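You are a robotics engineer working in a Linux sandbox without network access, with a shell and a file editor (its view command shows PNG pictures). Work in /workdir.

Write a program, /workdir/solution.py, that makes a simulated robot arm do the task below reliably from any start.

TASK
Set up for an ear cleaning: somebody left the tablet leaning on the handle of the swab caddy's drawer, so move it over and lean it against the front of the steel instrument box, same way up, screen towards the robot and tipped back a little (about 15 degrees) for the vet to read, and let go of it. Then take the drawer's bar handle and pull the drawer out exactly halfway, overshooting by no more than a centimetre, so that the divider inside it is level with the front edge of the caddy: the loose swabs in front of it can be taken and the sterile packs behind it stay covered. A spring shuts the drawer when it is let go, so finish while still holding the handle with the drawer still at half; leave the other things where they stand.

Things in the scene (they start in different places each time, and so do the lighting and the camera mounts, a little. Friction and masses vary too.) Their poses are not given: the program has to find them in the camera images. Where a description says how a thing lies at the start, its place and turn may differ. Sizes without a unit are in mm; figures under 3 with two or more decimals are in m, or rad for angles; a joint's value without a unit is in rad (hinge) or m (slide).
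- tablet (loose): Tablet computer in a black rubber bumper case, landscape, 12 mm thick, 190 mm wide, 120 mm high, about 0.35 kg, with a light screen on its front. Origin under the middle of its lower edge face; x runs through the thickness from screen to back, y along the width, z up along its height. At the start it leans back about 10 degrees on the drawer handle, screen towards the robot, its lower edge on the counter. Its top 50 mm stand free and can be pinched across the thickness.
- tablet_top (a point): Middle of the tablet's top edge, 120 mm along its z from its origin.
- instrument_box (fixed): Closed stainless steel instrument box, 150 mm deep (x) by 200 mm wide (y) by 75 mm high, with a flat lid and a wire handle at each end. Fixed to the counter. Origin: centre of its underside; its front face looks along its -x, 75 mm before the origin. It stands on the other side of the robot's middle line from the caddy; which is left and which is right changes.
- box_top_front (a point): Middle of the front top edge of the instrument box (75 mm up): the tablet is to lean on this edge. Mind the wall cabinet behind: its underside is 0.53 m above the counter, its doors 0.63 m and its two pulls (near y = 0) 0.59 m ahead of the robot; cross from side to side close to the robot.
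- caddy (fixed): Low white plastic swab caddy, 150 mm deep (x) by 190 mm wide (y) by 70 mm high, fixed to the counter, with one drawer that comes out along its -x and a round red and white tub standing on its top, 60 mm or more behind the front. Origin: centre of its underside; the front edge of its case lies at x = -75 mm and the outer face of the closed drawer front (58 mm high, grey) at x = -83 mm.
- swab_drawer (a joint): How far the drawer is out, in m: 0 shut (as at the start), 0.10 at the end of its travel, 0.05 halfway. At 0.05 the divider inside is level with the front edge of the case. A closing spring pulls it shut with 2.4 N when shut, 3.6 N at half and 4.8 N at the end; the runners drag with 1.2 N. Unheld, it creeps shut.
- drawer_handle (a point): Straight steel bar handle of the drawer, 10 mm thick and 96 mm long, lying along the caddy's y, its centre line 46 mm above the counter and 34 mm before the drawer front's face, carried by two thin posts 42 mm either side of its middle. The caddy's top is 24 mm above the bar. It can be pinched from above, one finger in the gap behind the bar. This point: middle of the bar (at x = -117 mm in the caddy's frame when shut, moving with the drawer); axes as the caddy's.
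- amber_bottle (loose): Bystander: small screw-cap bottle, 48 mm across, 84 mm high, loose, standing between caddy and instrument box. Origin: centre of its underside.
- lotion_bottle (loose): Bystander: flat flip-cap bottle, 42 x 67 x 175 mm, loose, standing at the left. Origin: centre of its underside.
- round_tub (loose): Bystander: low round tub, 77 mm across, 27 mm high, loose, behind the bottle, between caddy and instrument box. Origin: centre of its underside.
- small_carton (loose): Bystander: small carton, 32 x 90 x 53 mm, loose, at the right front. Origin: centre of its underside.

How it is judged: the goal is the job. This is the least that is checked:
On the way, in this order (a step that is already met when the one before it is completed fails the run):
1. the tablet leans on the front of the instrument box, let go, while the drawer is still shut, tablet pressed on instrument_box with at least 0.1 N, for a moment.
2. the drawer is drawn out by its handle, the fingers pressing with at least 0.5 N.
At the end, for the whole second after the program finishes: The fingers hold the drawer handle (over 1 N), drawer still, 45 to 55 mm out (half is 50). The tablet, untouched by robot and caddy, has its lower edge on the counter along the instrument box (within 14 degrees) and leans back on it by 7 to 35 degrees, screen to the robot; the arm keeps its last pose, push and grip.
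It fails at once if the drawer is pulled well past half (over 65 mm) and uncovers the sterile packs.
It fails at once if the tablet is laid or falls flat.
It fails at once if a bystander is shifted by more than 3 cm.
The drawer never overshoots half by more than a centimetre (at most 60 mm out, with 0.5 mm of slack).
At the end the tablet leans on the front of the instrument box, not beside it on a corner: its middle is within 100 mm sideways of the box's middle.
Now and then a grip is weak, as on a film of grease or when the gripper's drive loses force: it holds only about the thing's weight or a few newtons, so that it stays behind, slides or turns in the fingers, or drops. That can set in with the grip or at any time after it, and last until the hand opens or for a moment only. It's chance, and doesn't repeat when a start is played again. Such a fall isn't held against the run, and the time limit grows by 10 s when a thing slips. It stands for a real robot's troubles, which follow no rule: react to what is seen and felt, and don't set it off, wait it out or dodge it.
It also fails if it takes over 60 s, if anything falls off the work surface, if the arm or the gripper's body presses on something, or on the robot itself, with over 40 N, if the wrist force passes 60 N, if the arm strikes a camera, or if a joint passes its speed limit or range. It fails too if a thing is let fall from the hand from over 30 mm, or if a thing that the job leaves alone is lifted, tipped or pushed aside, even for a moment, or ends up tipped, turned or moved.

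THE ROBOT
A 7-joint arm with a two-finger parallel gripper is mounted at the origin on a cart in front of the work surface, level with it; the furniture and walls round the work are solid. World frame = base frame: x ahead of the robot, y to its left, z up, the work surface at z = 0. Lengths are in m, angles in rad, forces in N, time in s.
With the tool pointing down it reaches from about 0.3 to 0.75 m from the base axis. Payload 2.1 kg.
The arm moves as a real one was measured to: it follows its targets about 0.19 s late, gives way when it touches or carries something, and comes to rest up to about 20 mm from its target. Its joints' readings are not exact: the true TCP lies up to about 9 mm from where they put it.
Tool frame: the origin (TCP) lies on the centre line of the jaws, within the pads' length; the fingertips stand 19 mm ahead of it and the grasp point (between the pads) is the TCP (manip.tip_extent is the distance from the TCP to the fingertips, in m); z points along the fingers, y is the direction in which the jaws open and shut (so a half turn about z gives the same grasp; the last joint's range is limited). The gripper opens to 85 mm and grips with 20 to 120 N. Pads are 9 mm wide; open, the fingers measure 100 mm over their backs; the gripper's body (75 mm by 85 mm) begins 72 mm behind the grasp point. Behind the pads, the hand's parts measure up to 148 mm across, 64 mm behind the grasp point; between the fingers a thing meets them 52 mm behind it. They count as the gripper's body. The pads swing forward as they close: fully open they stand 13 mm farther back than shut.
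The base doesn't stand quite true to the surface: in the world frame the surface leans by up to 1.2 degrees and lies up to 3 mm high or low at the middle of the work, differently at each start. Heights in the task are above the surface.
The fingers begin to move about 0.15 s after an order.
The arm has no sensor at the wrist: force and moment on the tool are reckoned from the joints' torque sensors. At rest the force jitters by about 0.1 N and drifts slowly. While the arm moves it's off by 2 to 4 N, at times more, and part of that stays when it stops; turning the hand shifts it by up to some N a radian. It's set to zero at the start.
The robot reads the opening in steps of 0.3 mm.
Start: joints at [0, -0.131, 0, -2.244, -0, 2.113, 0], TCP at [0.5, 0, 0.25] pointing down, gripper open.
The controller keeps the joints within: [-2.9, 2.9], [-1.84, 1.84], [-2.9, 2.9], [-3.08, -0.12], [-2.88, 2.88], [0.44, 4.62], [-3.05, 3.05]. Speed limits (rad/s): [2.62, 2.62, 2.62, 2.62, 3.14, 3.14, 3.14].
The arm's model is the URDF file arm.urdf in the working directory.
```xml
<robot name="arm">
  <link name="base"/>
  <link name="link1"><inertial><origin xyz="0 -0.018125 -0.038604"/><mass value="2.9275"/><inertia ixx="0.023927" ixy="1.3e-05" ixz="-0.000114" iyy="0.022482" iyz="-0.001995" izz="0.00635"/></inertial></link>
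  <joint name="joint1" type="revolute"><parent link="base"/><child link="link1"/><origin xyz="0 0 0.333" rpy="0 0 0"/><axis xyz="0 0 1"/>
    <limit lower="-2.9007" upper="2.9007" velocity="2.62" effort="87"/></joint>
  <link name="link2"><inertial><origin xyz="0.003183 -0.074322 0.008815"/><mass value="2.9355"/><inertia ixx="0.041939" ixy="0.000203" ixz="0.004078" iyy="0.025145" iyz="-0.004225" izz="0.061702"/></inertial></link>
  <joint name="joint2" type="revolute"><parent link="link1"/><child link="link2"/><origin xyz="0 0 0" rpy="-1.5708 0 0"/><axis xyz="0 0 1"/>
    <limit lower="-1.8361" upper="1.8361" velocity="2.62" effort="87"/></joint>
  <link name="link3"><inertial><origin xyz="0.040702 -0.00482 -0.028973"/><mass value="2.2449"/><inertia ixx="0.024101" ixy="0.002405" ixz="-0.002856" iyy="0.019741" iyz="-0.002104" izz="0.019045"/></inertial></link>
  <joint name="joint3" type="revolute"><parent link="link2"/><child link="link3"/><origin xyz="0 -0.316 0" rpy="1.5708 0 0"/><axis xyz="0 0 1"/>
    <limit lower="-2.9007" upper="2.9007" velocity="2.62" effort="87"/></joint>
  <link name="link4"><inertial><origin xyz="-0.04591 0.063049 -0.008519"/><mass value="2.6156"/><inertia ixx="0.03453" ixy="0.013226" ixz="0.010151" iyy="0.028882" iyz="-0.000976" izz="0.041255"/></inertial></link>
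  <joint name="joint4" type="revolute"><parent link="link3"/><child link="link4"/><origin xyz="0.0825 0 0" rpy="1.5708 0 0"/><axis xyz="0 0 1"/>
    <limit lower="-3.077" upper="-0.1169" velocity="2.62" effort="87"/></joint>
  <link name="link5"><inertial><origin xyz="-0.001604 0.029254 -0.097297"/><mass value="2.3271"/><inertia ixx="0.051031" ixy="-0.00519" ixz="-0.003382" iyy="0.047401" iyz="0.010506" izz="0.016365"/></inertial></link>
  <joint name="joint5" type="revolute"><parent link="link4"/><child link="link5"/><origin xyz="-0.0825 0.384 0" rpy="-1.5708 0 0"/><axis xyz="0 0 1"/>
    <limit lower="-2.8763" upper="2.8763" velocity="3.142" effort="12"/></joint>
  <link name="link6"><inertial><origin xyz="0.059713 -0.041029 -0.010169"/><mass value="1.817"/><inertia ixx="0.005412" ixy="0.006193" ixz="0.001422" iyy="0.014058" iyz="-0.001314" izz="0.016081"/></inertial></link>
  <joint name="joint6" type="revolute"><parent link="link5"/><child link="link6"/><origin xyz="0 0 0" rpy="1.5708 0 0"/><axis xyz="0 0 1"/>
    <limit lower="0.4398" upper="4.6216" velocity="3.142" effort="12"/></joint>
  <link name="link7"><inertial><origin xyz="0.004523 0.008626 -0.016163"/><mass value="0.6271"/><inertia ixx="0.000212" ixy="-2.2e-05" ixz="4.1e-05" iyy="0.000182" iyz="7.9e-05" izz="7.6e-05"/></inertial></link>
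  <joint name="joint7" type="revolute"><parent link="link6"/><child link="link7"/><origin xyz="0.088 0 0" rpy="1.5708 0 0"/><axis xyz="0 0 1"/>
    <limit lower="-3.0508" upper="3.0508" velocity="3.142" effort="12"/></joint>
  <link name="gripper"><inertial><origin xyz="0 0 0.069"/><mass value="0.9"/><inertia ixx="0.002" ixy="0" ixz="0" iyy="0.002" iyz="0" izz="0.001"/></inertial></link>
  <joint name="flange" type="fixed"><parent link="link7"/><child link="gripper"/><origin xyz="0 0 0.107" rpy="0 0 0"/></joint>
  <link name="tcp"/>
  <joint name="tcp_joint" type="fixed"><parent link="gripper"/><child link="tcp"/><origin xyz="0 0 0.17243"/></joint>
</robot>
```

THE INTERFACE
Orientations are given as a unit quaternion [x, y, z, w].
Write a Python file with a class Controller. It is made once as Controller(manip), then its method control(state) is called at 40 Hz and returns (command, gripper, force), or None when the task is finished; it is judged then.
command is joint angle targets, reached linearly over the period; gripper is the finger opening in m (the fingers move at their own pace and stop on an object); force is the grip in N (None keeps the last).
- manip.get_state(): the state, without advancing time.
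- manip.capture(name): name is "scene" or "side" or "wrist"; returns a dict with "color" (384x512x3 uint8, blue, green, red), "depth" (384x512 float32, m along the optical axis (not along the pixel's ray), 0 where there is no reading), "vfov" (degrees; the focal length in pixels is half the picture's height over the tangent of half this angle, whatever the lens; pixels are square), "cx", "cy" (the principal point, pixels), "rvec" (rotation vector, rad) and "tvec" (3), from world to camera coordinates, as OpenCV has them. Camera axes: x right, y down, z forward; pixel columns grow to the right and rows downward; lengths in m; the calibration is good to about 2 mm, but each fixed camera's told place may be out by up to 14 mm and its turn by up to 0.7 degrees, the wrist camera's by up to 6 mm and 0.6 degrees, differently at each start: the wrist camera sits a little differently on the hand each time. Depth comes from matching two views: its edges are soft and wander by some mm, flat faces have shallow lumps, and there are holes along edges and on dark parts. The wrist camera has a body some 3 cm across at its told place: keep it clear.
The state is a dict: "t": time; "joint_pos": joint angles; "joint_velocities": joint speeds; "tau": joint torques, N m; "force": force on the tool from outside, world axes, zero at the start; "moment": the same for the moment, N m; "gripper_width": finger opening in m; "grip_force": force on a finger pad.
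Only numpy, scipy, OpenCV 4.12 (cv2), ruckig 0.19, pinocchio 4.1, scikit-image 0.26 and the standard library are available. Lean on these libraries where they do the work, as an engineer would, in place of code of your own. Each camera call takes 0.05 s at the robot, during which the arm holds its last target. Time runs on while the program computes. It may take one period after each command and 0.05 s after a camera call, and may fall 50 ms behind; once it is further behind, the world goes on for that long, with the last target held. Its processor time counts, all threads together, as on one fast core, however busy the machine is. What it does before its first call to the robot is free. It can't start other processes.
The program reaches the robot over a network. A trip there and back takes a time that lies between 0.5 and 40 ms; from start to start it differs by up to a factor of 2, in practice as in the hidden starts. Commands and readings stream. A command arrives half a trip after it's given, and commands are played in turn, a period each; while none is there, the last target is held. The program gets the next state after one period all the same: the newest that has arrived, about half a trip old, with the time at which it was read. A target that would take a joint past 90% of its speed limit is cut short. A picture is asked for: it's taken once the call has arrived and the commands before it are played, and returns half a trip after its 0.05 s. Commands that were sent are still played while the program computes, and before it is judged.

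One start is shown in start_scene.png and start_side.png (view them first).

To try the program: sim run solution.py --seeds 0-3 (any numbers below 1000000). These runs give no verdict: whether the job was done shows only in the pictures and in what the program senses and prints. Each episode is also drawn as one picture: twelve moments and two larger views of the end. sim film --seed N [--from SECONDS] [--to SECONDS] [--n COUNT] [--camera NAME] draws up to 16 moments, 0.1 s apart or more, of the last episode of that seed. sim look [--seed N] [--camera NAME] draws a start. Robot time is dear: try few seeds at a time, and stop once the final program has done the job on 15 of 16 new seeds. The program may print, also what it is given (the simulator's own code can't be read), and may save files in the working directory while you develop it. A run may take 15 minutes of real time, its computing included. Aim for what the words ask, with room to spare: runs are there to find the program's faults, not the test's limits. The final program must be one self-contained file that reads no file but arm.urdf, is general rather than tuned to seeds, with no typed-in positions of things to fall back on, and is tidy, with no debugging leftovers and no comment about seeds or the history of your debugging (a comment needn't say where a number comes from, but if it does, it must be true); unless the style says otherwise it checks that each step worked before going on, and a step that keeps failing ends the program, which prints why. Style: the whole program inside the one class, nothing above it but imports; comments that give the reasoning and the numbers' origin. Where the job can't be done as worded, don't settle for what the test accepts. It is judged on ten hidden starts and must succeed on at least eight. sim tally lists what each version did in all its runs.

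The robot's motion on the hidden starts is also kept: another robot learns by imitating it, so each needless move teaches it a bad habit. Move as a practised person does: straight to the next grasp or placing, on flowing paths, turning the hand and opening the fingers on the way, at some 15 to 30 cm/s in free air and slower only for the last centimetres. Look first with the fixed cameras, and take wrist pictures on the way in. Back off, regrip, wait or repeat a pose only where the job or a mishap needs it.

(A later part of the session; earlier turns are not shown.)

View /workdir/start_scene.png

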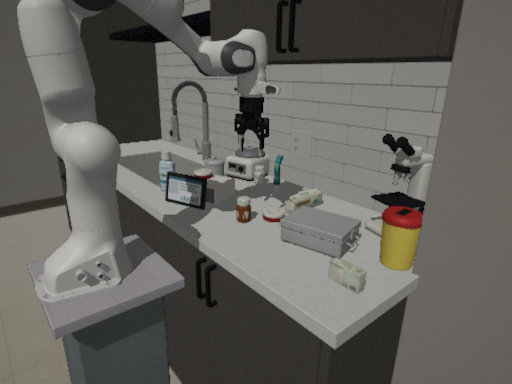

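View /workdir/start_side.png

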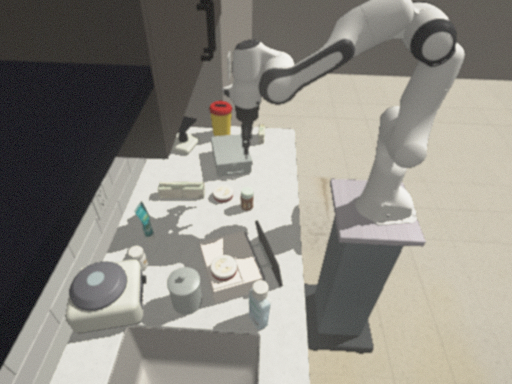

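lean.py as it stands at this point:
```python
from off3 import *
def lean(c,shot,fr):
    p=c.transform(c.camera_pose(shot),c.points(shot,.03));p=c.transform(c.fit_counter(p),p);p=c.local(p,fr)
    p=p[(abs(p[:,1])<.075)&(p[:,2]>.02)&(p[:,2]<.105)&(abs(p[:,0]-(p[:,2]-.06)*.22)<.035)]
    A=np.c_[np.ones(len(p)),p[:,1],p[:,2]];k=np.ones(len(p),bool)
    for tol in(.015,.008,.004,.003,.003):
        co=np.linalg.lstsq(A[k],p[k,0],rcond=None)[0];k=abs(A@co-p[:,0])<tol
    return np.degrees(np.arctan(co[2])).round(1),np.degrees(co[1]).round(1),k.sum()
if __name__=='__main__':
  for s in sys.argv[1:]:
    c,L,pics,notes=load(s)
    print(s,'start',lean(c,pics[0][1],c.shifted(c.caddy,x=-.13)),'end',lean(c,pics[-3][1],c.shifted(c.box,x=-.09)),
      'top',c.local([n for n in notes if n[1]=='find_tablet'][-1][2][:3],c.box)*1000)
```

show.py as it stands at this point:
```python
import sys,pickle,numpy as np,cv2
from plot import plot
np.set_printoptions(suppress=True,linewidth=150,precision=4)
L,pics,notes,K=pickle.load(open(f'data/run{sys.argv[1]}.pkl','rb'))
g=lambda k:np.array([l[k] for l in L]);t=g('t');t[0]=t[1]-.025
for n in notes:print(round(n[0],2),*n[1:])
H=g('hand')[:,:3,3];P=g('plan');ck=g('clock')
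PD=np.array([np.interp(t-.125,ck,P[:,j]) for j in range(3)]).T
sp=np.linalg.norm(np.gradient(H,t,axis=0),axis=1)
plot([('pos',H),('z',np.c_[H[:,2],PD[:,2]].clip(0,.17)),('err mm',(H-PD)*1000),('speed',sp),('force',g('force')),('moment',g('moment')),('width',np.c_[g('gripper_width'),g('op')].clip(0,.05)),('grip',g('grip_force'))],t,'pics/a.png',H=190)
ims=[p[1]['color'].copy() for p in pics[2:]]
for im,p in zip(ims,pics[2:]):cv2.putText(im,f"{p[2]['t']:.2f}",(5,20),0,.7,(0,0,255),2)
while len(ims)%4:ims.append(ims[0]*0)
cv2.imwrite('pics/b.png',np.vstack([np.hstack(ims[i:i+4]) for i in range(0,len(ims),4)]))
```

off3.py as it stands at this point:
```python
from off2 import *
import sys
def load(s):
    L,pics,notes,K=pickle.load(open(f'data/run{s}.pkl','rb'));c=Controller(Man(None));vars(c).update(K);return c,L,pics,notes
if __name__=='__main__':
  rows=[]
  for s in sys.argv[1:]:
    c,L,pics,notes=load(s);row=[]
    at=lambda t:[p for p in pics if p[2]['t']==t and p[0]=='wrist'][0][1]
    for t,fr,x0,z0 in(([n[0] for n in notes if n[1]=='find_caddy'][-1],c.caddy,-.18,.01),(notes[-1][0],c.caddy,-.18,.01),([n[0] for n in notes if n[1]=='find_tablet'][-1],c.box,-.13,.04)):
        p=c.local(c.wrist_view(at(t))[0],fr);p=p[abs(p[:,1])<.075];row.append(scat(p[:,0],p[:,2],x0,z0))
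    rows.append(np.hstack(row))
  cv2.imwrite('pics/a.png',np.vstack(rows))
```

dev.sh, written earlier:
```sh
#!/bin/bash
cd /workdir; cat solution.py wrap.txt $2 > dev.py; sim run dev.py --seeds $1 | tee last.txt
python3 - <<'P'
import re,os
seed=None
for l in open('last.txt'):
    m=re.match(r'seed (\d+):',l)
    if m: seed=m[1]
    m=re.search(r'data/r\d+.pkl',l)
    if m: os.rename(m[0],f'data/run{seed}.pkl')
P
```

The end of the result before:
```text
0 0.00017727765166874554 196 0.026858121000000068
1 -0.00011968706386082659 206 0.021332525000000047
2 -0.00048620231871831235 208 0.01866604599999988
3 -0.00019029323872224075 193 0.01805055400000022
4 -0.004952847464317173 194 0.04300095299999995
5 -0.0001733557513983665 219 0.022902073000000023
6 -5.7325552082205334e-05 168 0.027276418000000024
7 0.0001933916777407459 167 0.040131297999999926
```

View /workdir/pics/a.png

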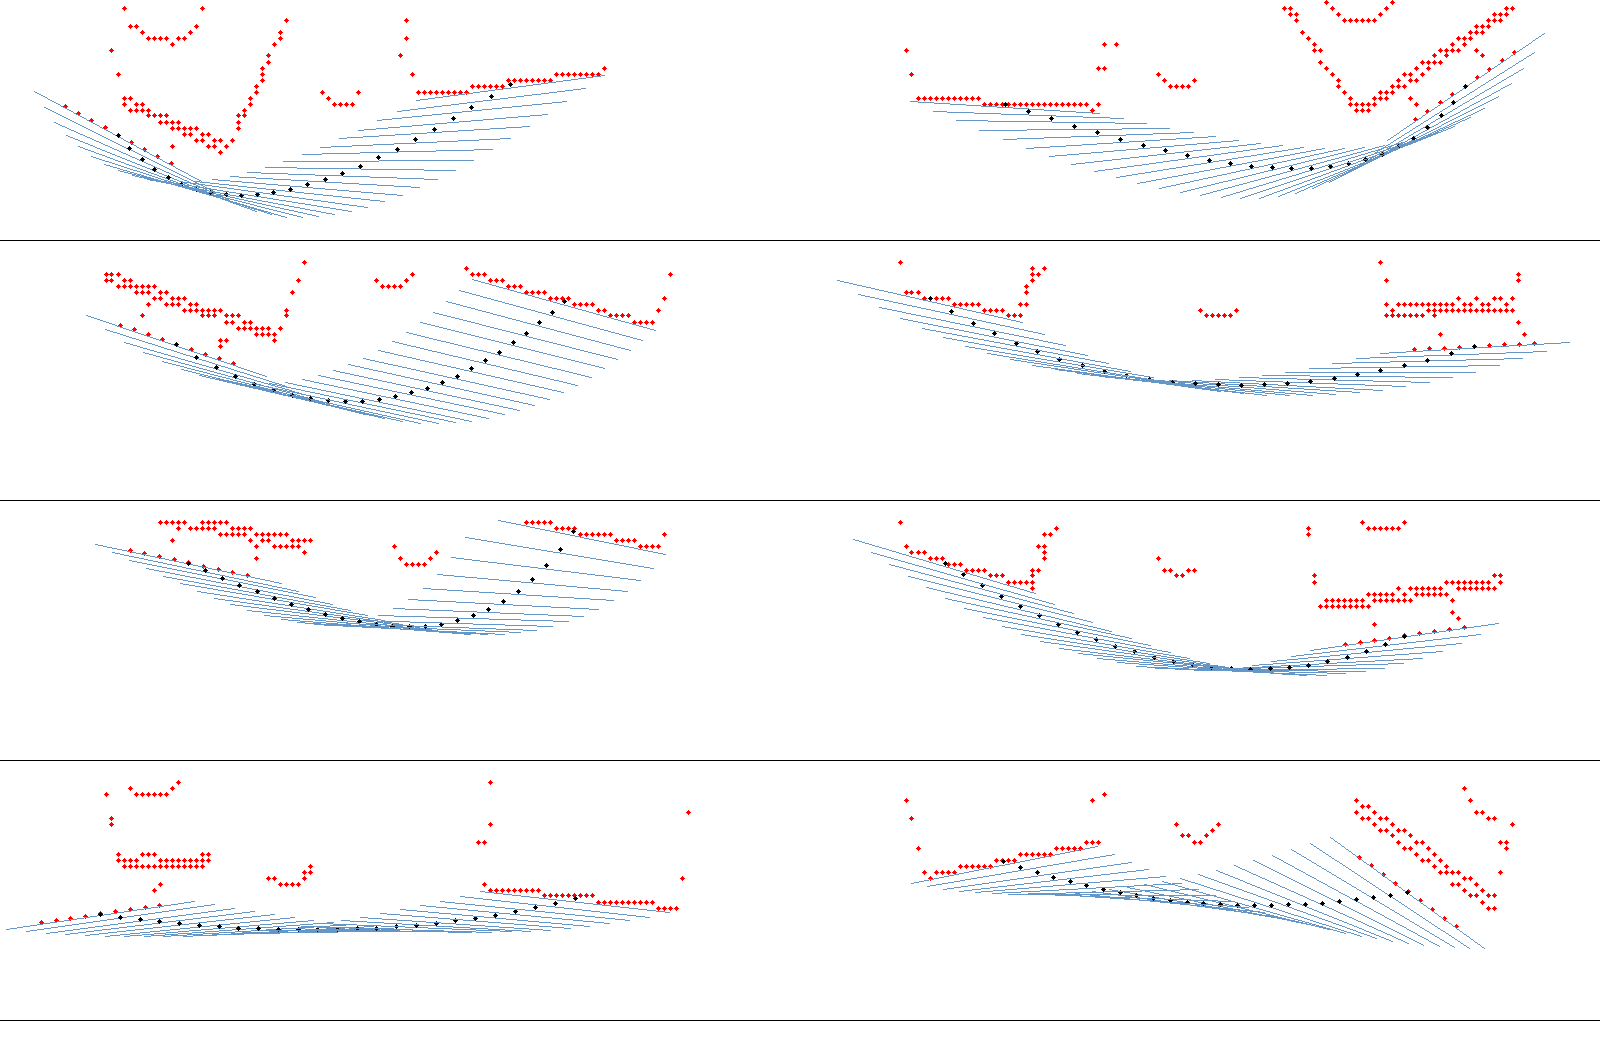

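```bash
cd /workdir; ./dev.sh 0; ./dev.sh 4; ./dev.sh 6-7;  python3 lean.py 0 4 6 7; python3 show.py 4
```

View /workdir/pics/a.png

```text
seed 0: ran (13.77 s, 0.12 s of it while the program computed)
  peaks (forces smoothed over 0.04 s; joint_speed as a share of its limit): {'wrist_N': 13.08, 'joint_speed': 0.36}
  printed:
    Done: the tablet leans on the box; the drawer is 48.0 mm out.
    data/r359018.pkl
seed 0 drawn, picture: /workdir/pics/film_12_0.png
1 run
seed 4: ran (12.82 s, 0.11 s of it while the program computed)
  peaks (forces smoothed over 0.04 s; joint_speed as a share of its limit): {'wrist_N': 7.74, 'joint_speed': 0.35}
  printed:
    Done: the tablet leans on the box; the drawer is 48.9 mm out.
    data/r364061.pkl
seed 4 drawn, picture: /workdir/pics/film_13_4.png
1 run
seed 6: ran (14.39 s, 0.07 s of it while the program computed)
  peaks (forces smoothed over 0.04 s; joint_speed as a share of its limit): {'wrist_N': 11.12, 'joint_speed': 0.27}
  printed:
    Done: the tablet leans on the box; the drawer is 47.8 mm out.
    data/r357778.pkl
seed 7: ran (13.11 s, 0.2 s of it while the program computed)
  peaks (forces smoothed over 0.04 s; joint_speed as a share of its limit): {'wrist_N': 9.96, 'joint_speed': 0.38}
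  printed:
    Done: the tablet leans on the box; the drawer is 47.6 mm out.
    data/r366833.pkl
seed 6 drawn, picture: /workdir/pics/film_15_6.png
seed 7 drawn, picture: /workdir/pics/film_15_7.png
2 run
0 start (np.float64(0.0), np.float64(0.0), np.int64(0)) end (np.float64(14.4), np.float64(-1.0), np.int64(916)) top [-72.848    2.1738 117.2643]
4 start (np.float64(10.4), np.float64(-1.3), np.int64(341)) end (np.float64(14.2), np.float64(-1.1), np.int64(812)) top [-72.8011  -3.0128 117.3049]
6 start (np.float64(12.0), np.float64(-1.1), np.int64(394)) end (np.float64(14.1), np.float64(-1.0), np.int64(970)) top [-72.9297   6.3455 117.4703]
7 start (np.float64(19.0), np.float64(0.6), np.int64(5)) end (np.float64(14.3), np.float64(0.8), np.int64(564)) top [-73.8095  -4.365  117.3412]
1.52 find_tablet [ 0.4875  0.2124  0.1216 -0.1973  0.1745]
1.92 find_tablet [ 0.4878  0.2134  0.1211 -0.202   0.1745]
3.43 find_held [0.0024 0.0113 0.0146]
5.28 find_held [0.0024 0.0115 0.016 ]
5.28 find_box [ 0.591  -0.1826 -0.0016 -0.1987  0.    ]
5.77 find_held [0.0024 0.0114 0.0153]
5.77 find_box [ 0.5929 -0.1835 -0.0027 -0.2059  0.    ]
6.98 find_tablet [ 0.521  -0.1716  0.1146 -0.2021  0.2618]
8.12 find_caddy None
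8.32 find_caddy None
8.51 find_caddy [ 0.5954  0.1692  0.0025 -0.2143  0.    ]
8.9 find_caddy [ 0.5949  0.1701  0.0024 -0.2059  0.    ]
11.24 find_drawer 0.048923755094370594
```

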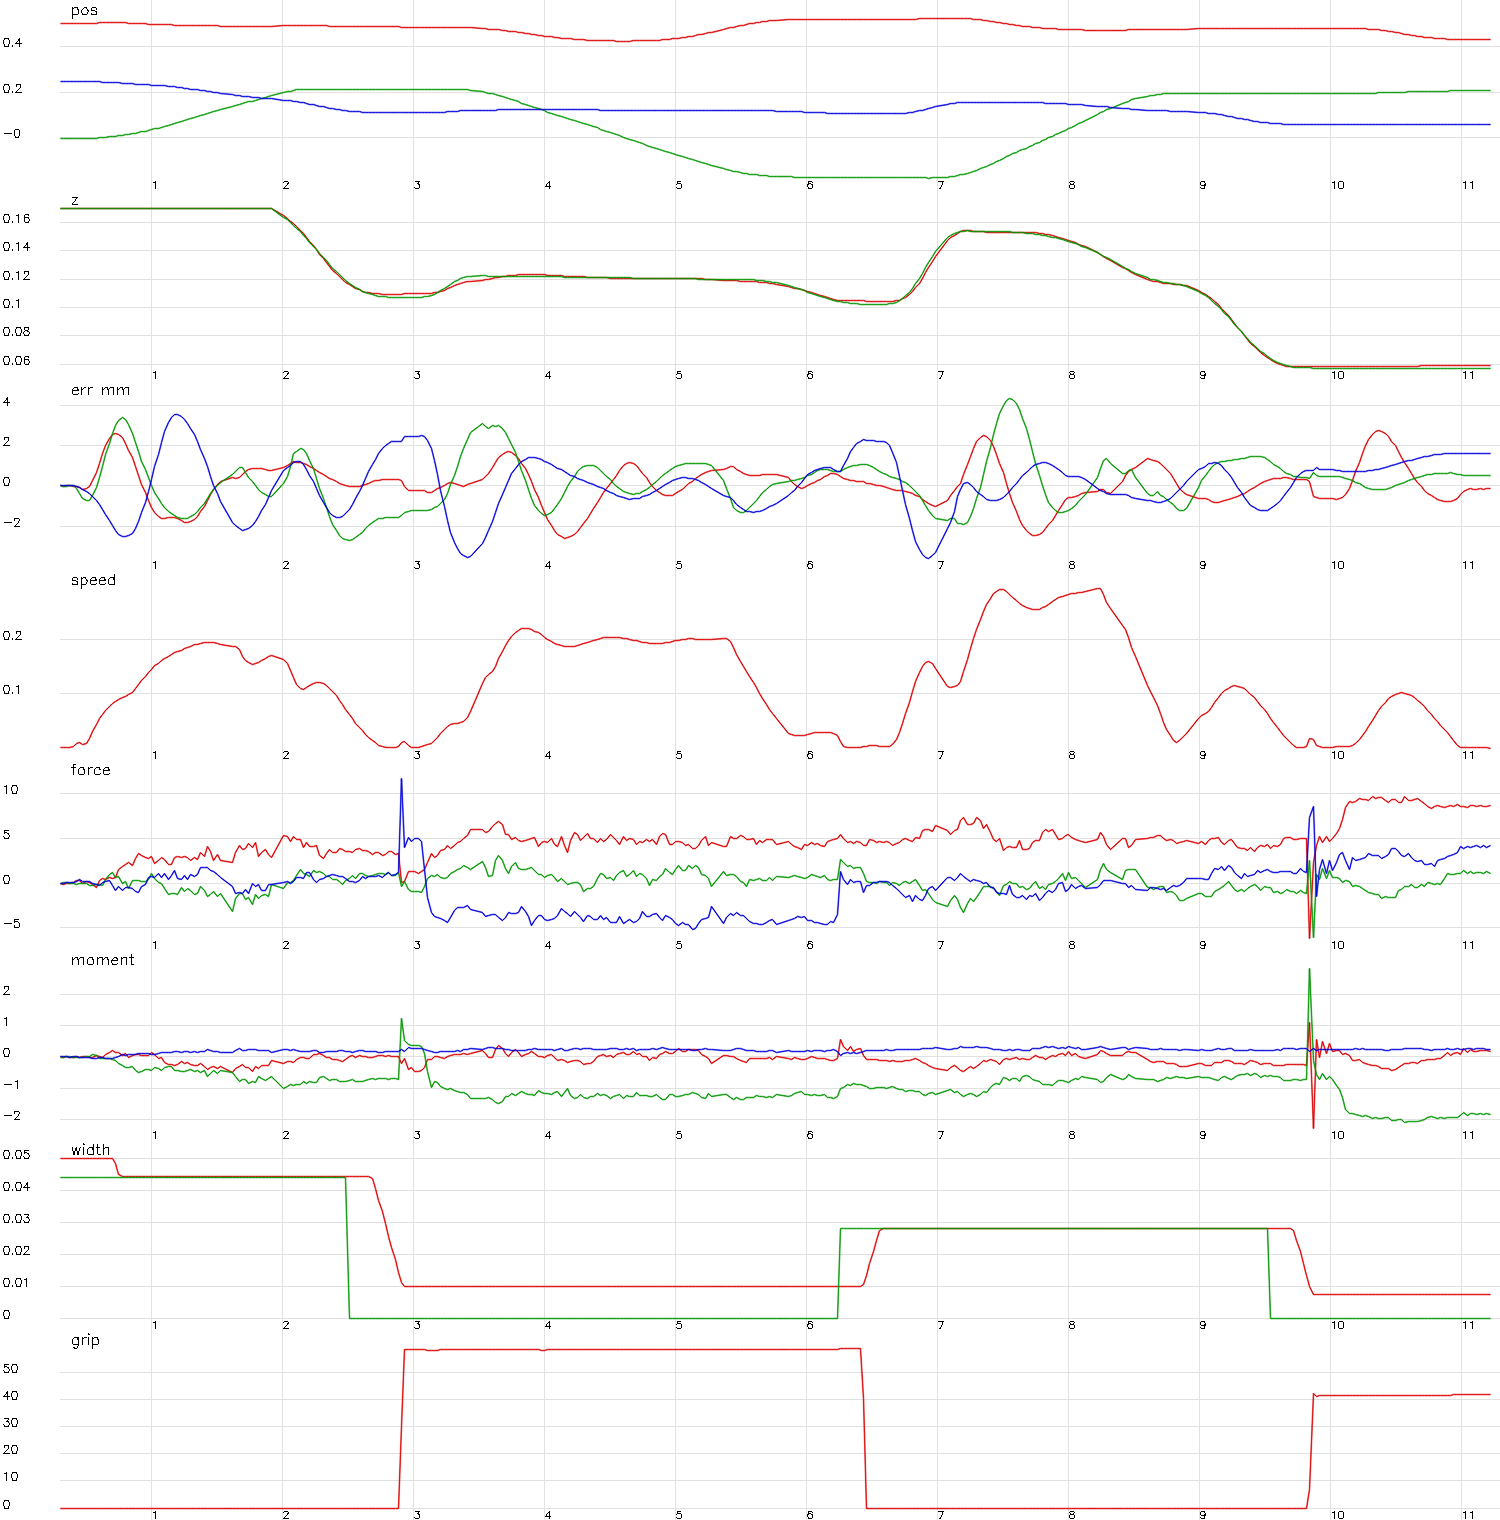

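```bash
cd /workdir; for s in 0 6 7; do python3 show.py $s; cp pics/a.png pics/a$s.png; done; python3 show.py 4 >/dev/null; python3 off3.py 0 4 6 7
```

View /workdir/pics/b.png

View /workdir/pics/a.png

View /workdir/pics/a0.png

```text
1.77 find_tablet [ 0.3892  0.2883  0.1238 -0.4285  0.1745]
2.17 find_tablet [ 0.3883  0.2904  0.1247 -0.43    0.1745]
3.68 find_held [0.0007 0.0114 0.0212]
5.6 find_held [0.0002 0.0114 0.0206]
5.6 find_box [ 0.5183 -0.1007 -0.0009  0.1315  0.    ]
6.12 find_held [0.0002 0.0115 0.0218]
6.12 find_box [ 0.5192 -0.1011 -0.0022  0.1241  0.    ]
7.31 find_tablet [ 0.4467 -0.108   0.1151  0.1352  0.2618]
8.57 find_caddy [ 0.4891  0.2336  0.0054 -0.432   0.    ]
8.97 find_caddy [ 0.4869  0.2333  0.0061 -0.4459  0.    ]
11.31 find_drawer 0.04583686010500619
12.2 find_drawer 0.048011276539043704
1.88 find_tablet [0.4074 0.3043 0.125  0.0149 0.1745]
2.27 find_tablet [0.4063 0.3063 0.1237 0.0243 0.1745]
3.81 find_held [0.0015 0.0105 0.019 ]
5.9 find_held [0.0015 0.0105 0.0186]
5.9 find_box [ 0.4841 -0.1833 -0.0008 -0.1134  0.    ]
6.41 find_held [0.0018 0.0107 0.0209]
6.41 find_box [ 0.485  -0.1838 -0.0015 -0.1183  0.    ]
7.6 find_tablet [ 0.4133 -0.1689  0.116  -0.1064  0.2618]
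9.06 find_caddy None
9.25 find_caddy [0.5213 0.2916 0.0053 0.0071 0.    ]
9.64 find_caddy [0.5201 0.292  0.0051 0.0124 0.    ]
11.95 find_drawer 0.04746045009968643
12.84 find_drawer 0.047829353760242097
2.06 find_tablet [ 0.4179 -0.2116  0.1196 -0.6238  0.1745]
2.45 find_tablet [ 0.4163 -0.2134  0.1184 -0.6206  0.1745]
3.97 find_held [ 0.0025  0.0115 -0.0207]
5.78 find_held [ 0.0025  0.0115 -0.0194]
5.78 find_box [0.5203 0.2104 0.0008 0.1963 0.    ]
6.28 find_held [ 0.0024  0.0114 -0.0192]
6.28 find_box [0.5231 0.212  0.0014 0.2105 0.    ]
7.49 find_tablet [0.4518 0.1923 0.1187 0.188  0.2618]
8.81 find_caddy [ 0.5156 -0.2731  0.0012 -0.5965  0.    ]
9.2 find_caddy [ 0.5147 -0.2731 -0.0002 -0.6034  0.    ]
11.54 find_drawer 0.04759058216955252
```

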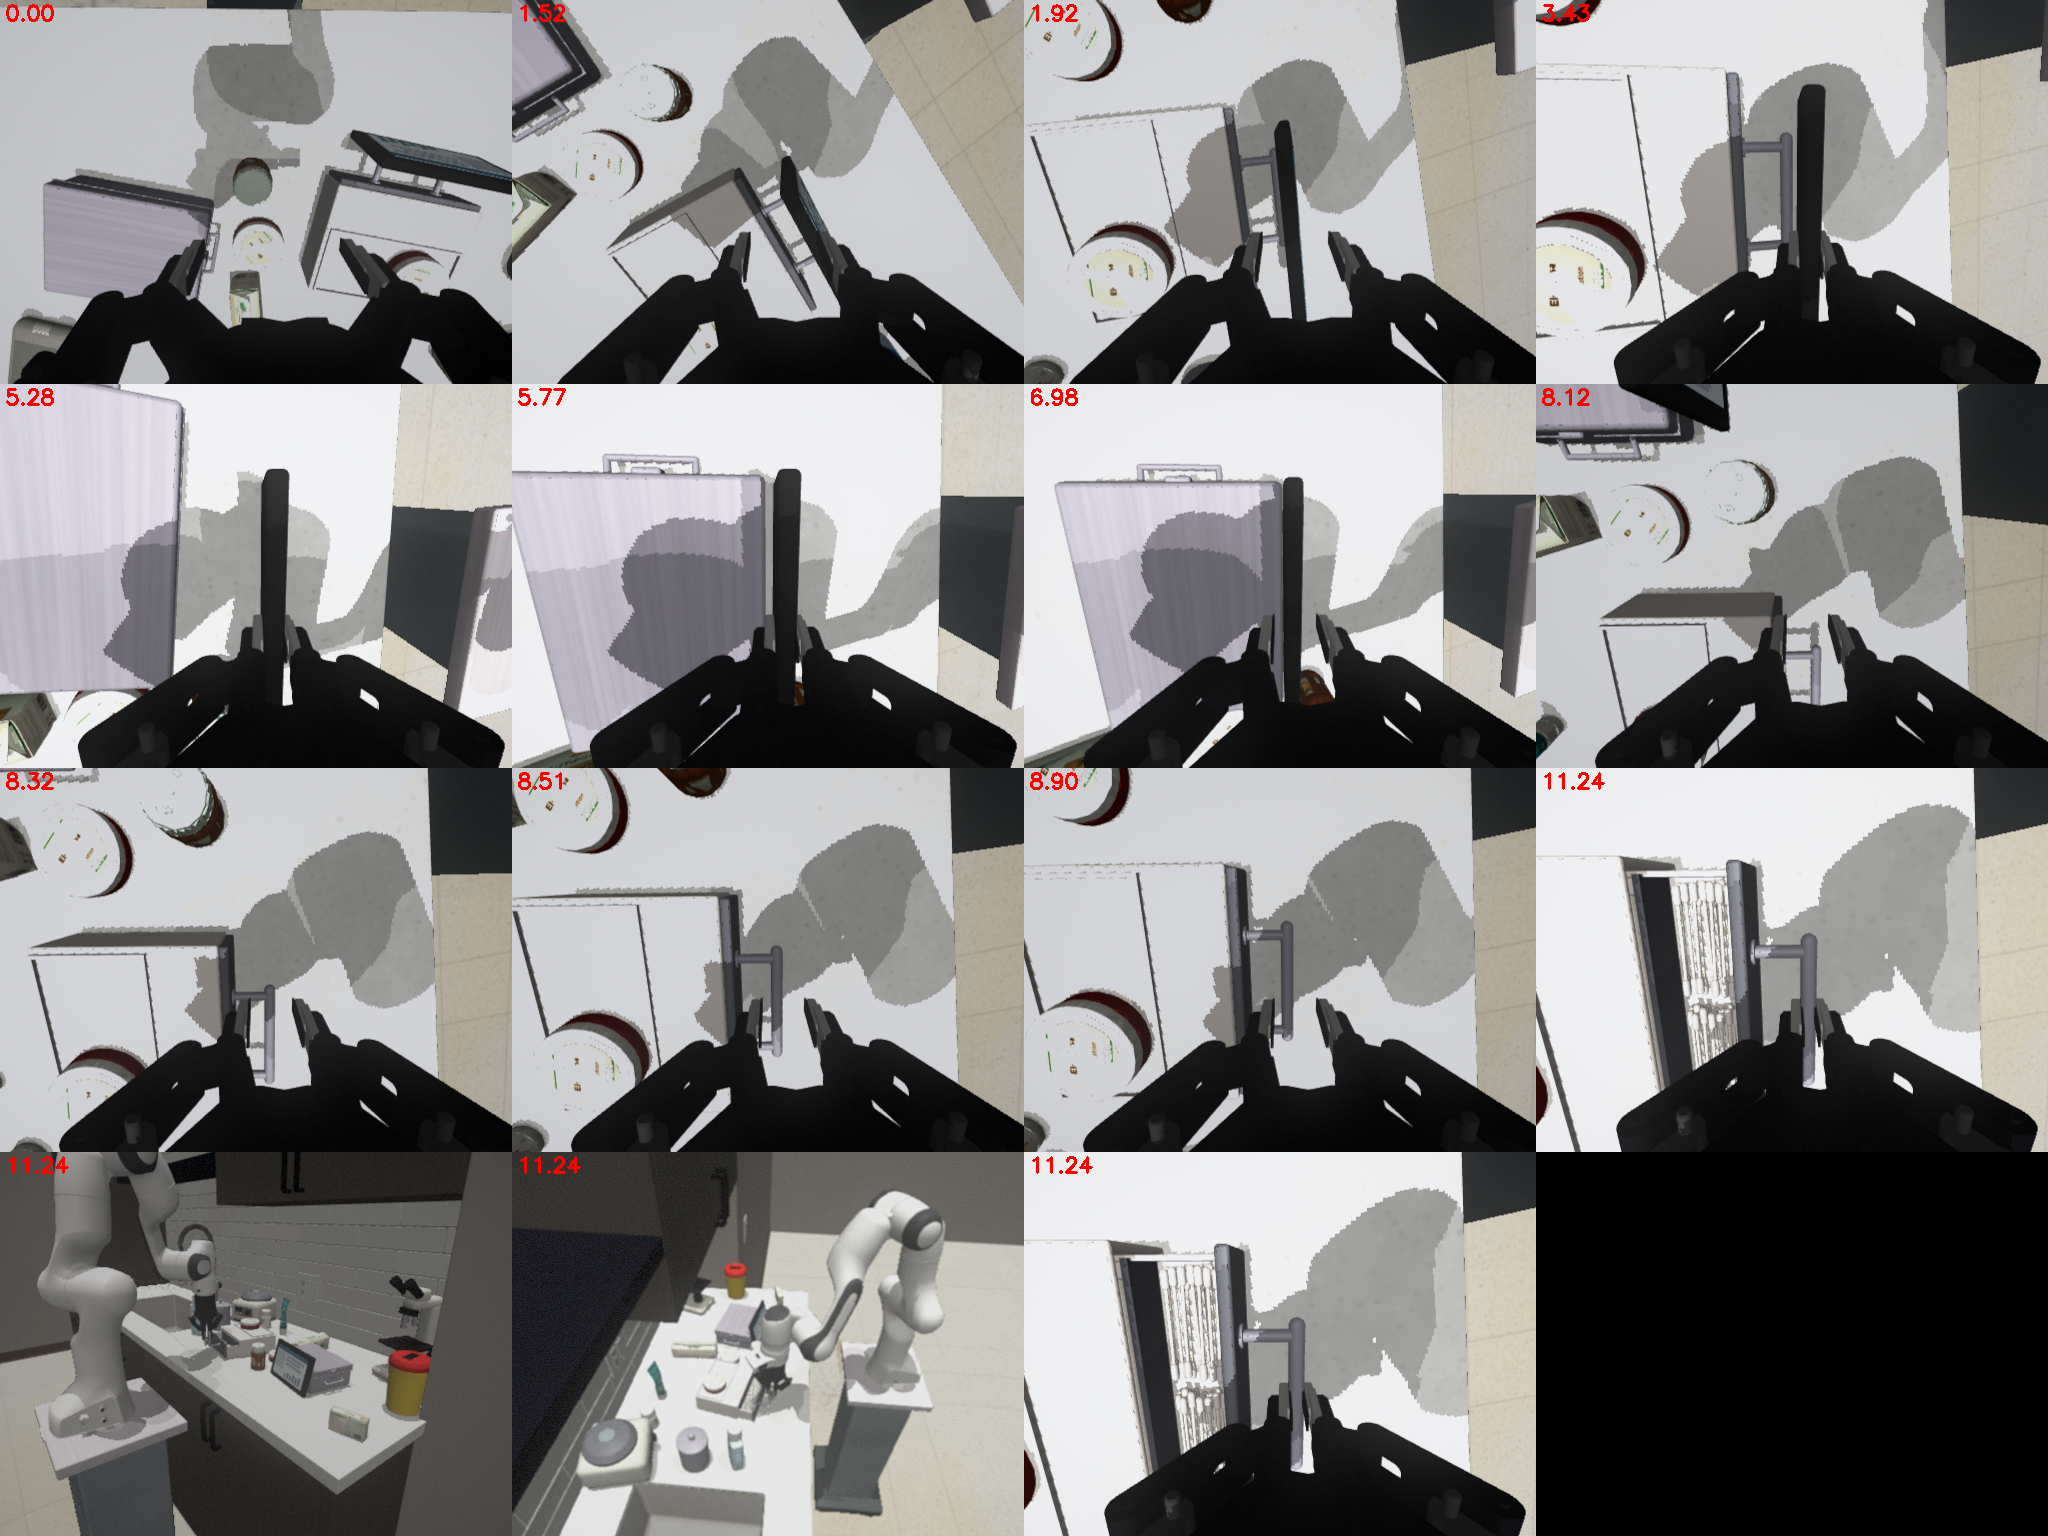

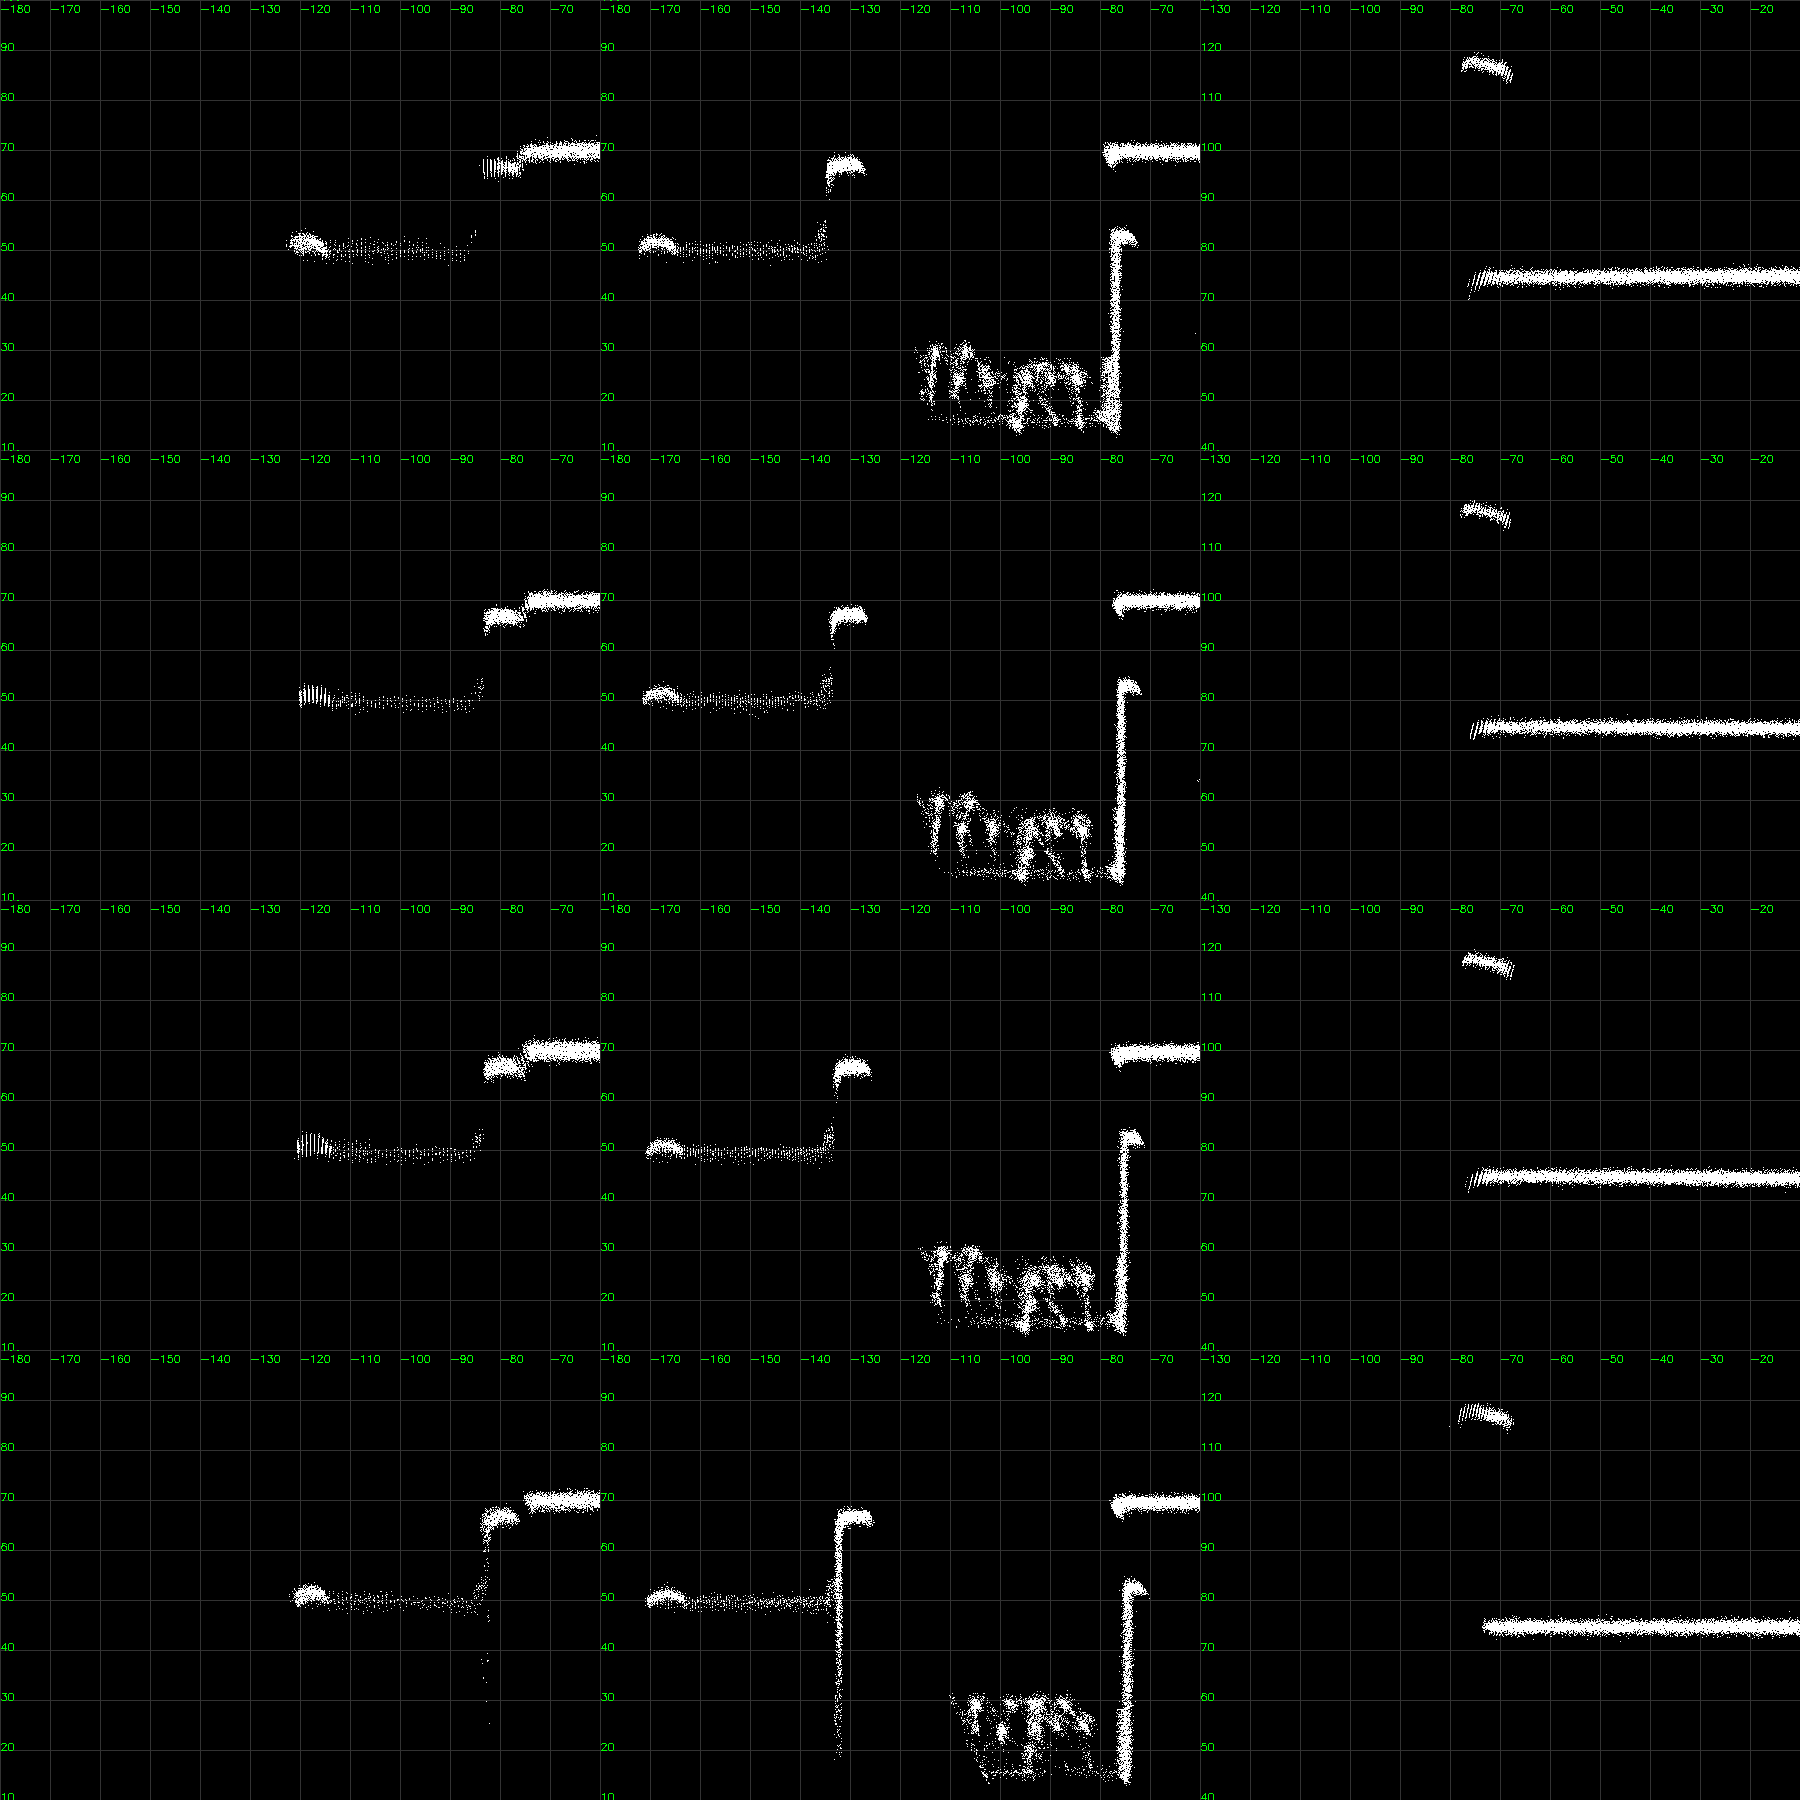

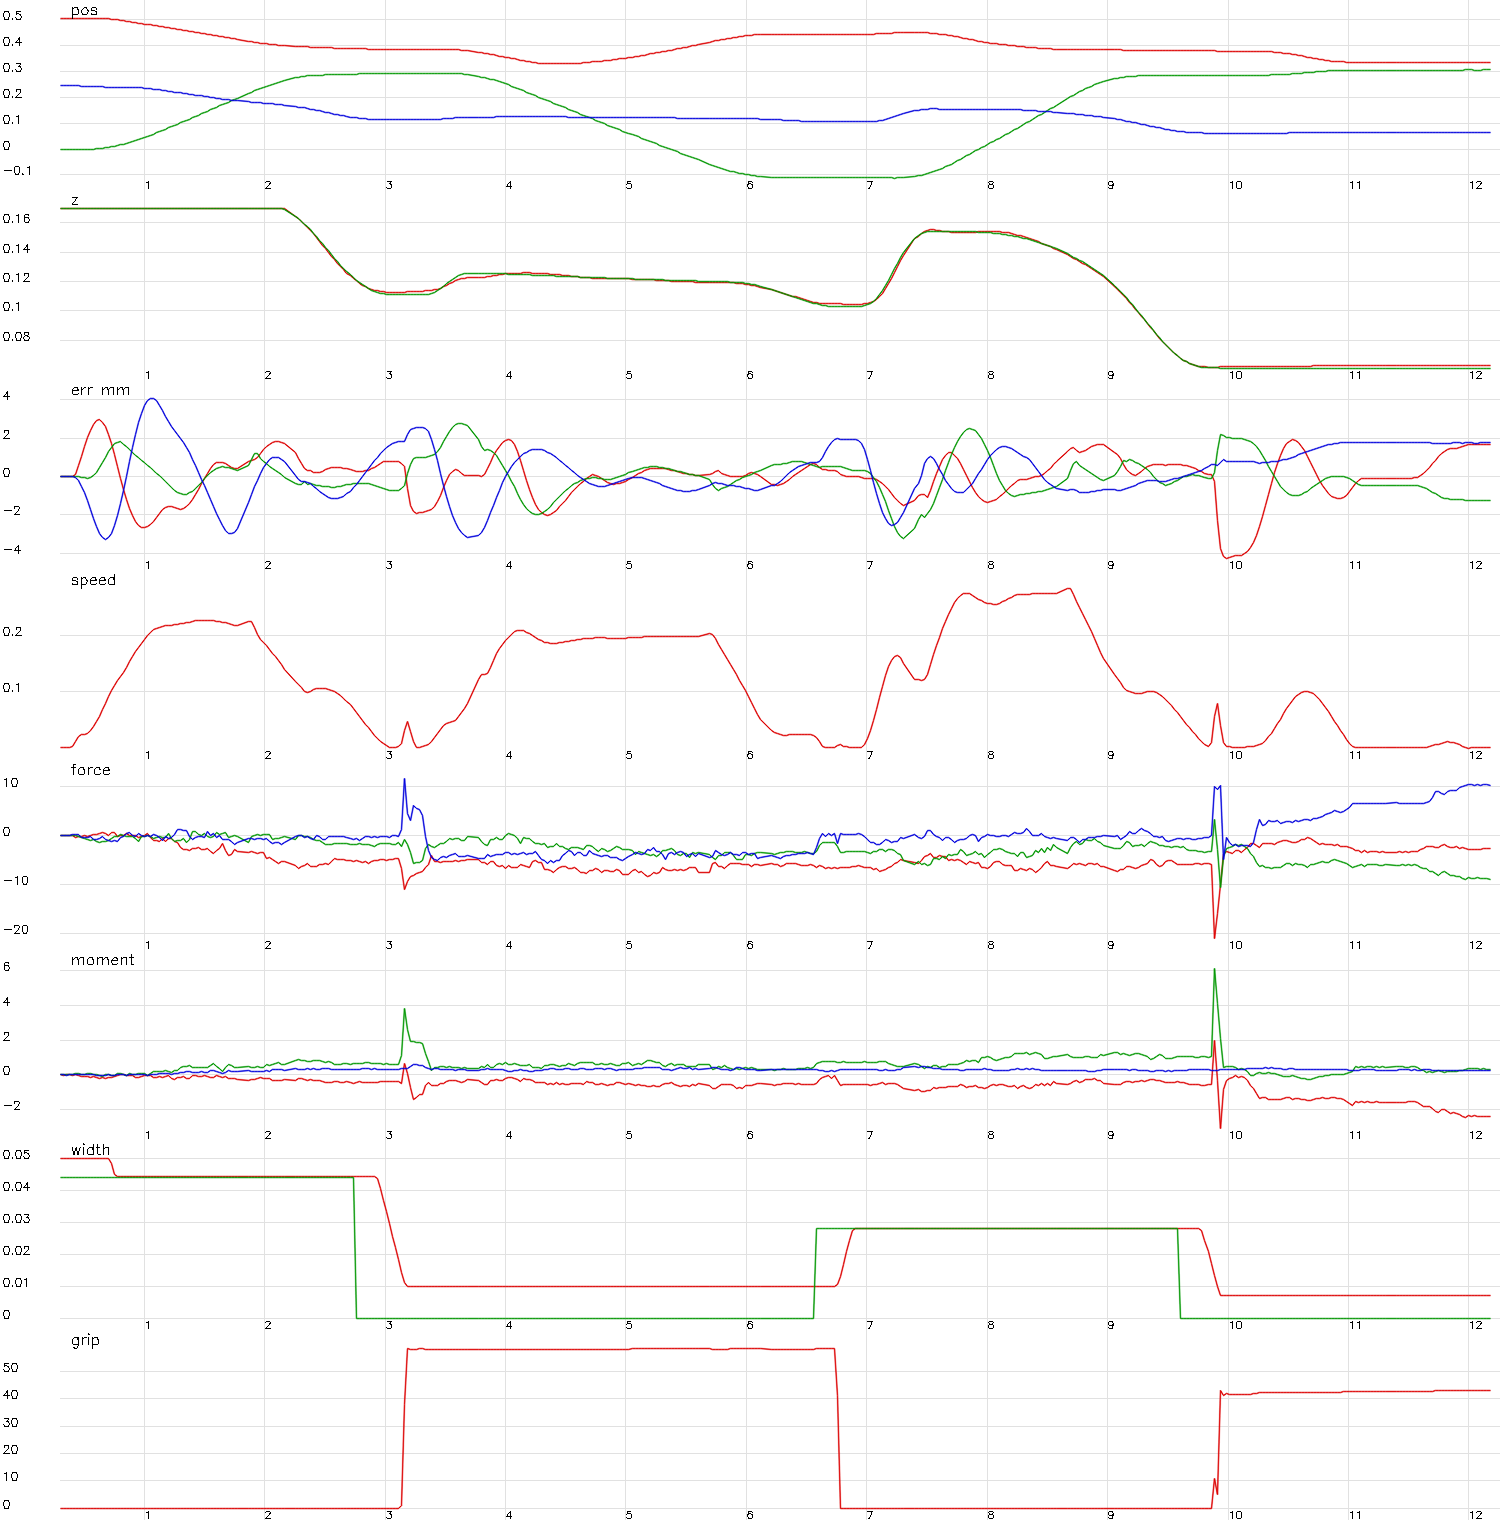

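```bash
cd /workdir; cat > off6.py <<'E'
from off3 import *
ims=[]
for s in (1,4,6):
    c,L,pics,notes=load(s)
    P=[]
    for i in(0,1):
        p=c.transform(c.camera_pose(pics[i][1]),c.points(pics[i][1],.05));p=c.transform(c.fit_counter(p),p);P.append(p[abs(p[:,1])<.12])
    p=np.vstack(P);ims.append(scat(p[:,0]-.5,p[:,2]-.5,-.16,-.1,sc=1800))
cv2.imwrite('pics/a.png',np.hstack(ims))
for s in(0,1,4,6,7):
    c,L,pics,notes=load(s);h=[n[0] for n in notes if n[1]=='find_held']
    f=np.array([l['force'][2] for l in L if h[0]-.2<l['t']<h[-1]]);u=f[0];o=[]
    for x in f:o.append(x-u);u+=.05*(x-u)
    print(s,np.sort(o)[-3:],np.mean(f))
E
python3 off6.py; sim film --seed 4 --from 6.6 --to 7.7 --n 6 --camera side
```

View /workdir/pics/a.png

```text
0 [1.2427 1.309  1.5595] -3.9559972476980314
1 [1.7265 1.9022 1.9807] -3.6249322362949994
4 [1.528  1.5499 1.6568] -3.8340132905092026
6 [1.2632 1.2761 1.5875] -3.672412710785706
7 [1.8223 2.0978 2.2552] -2.9437876635835605
picture: /workdir/pics/part_0_4.png
```

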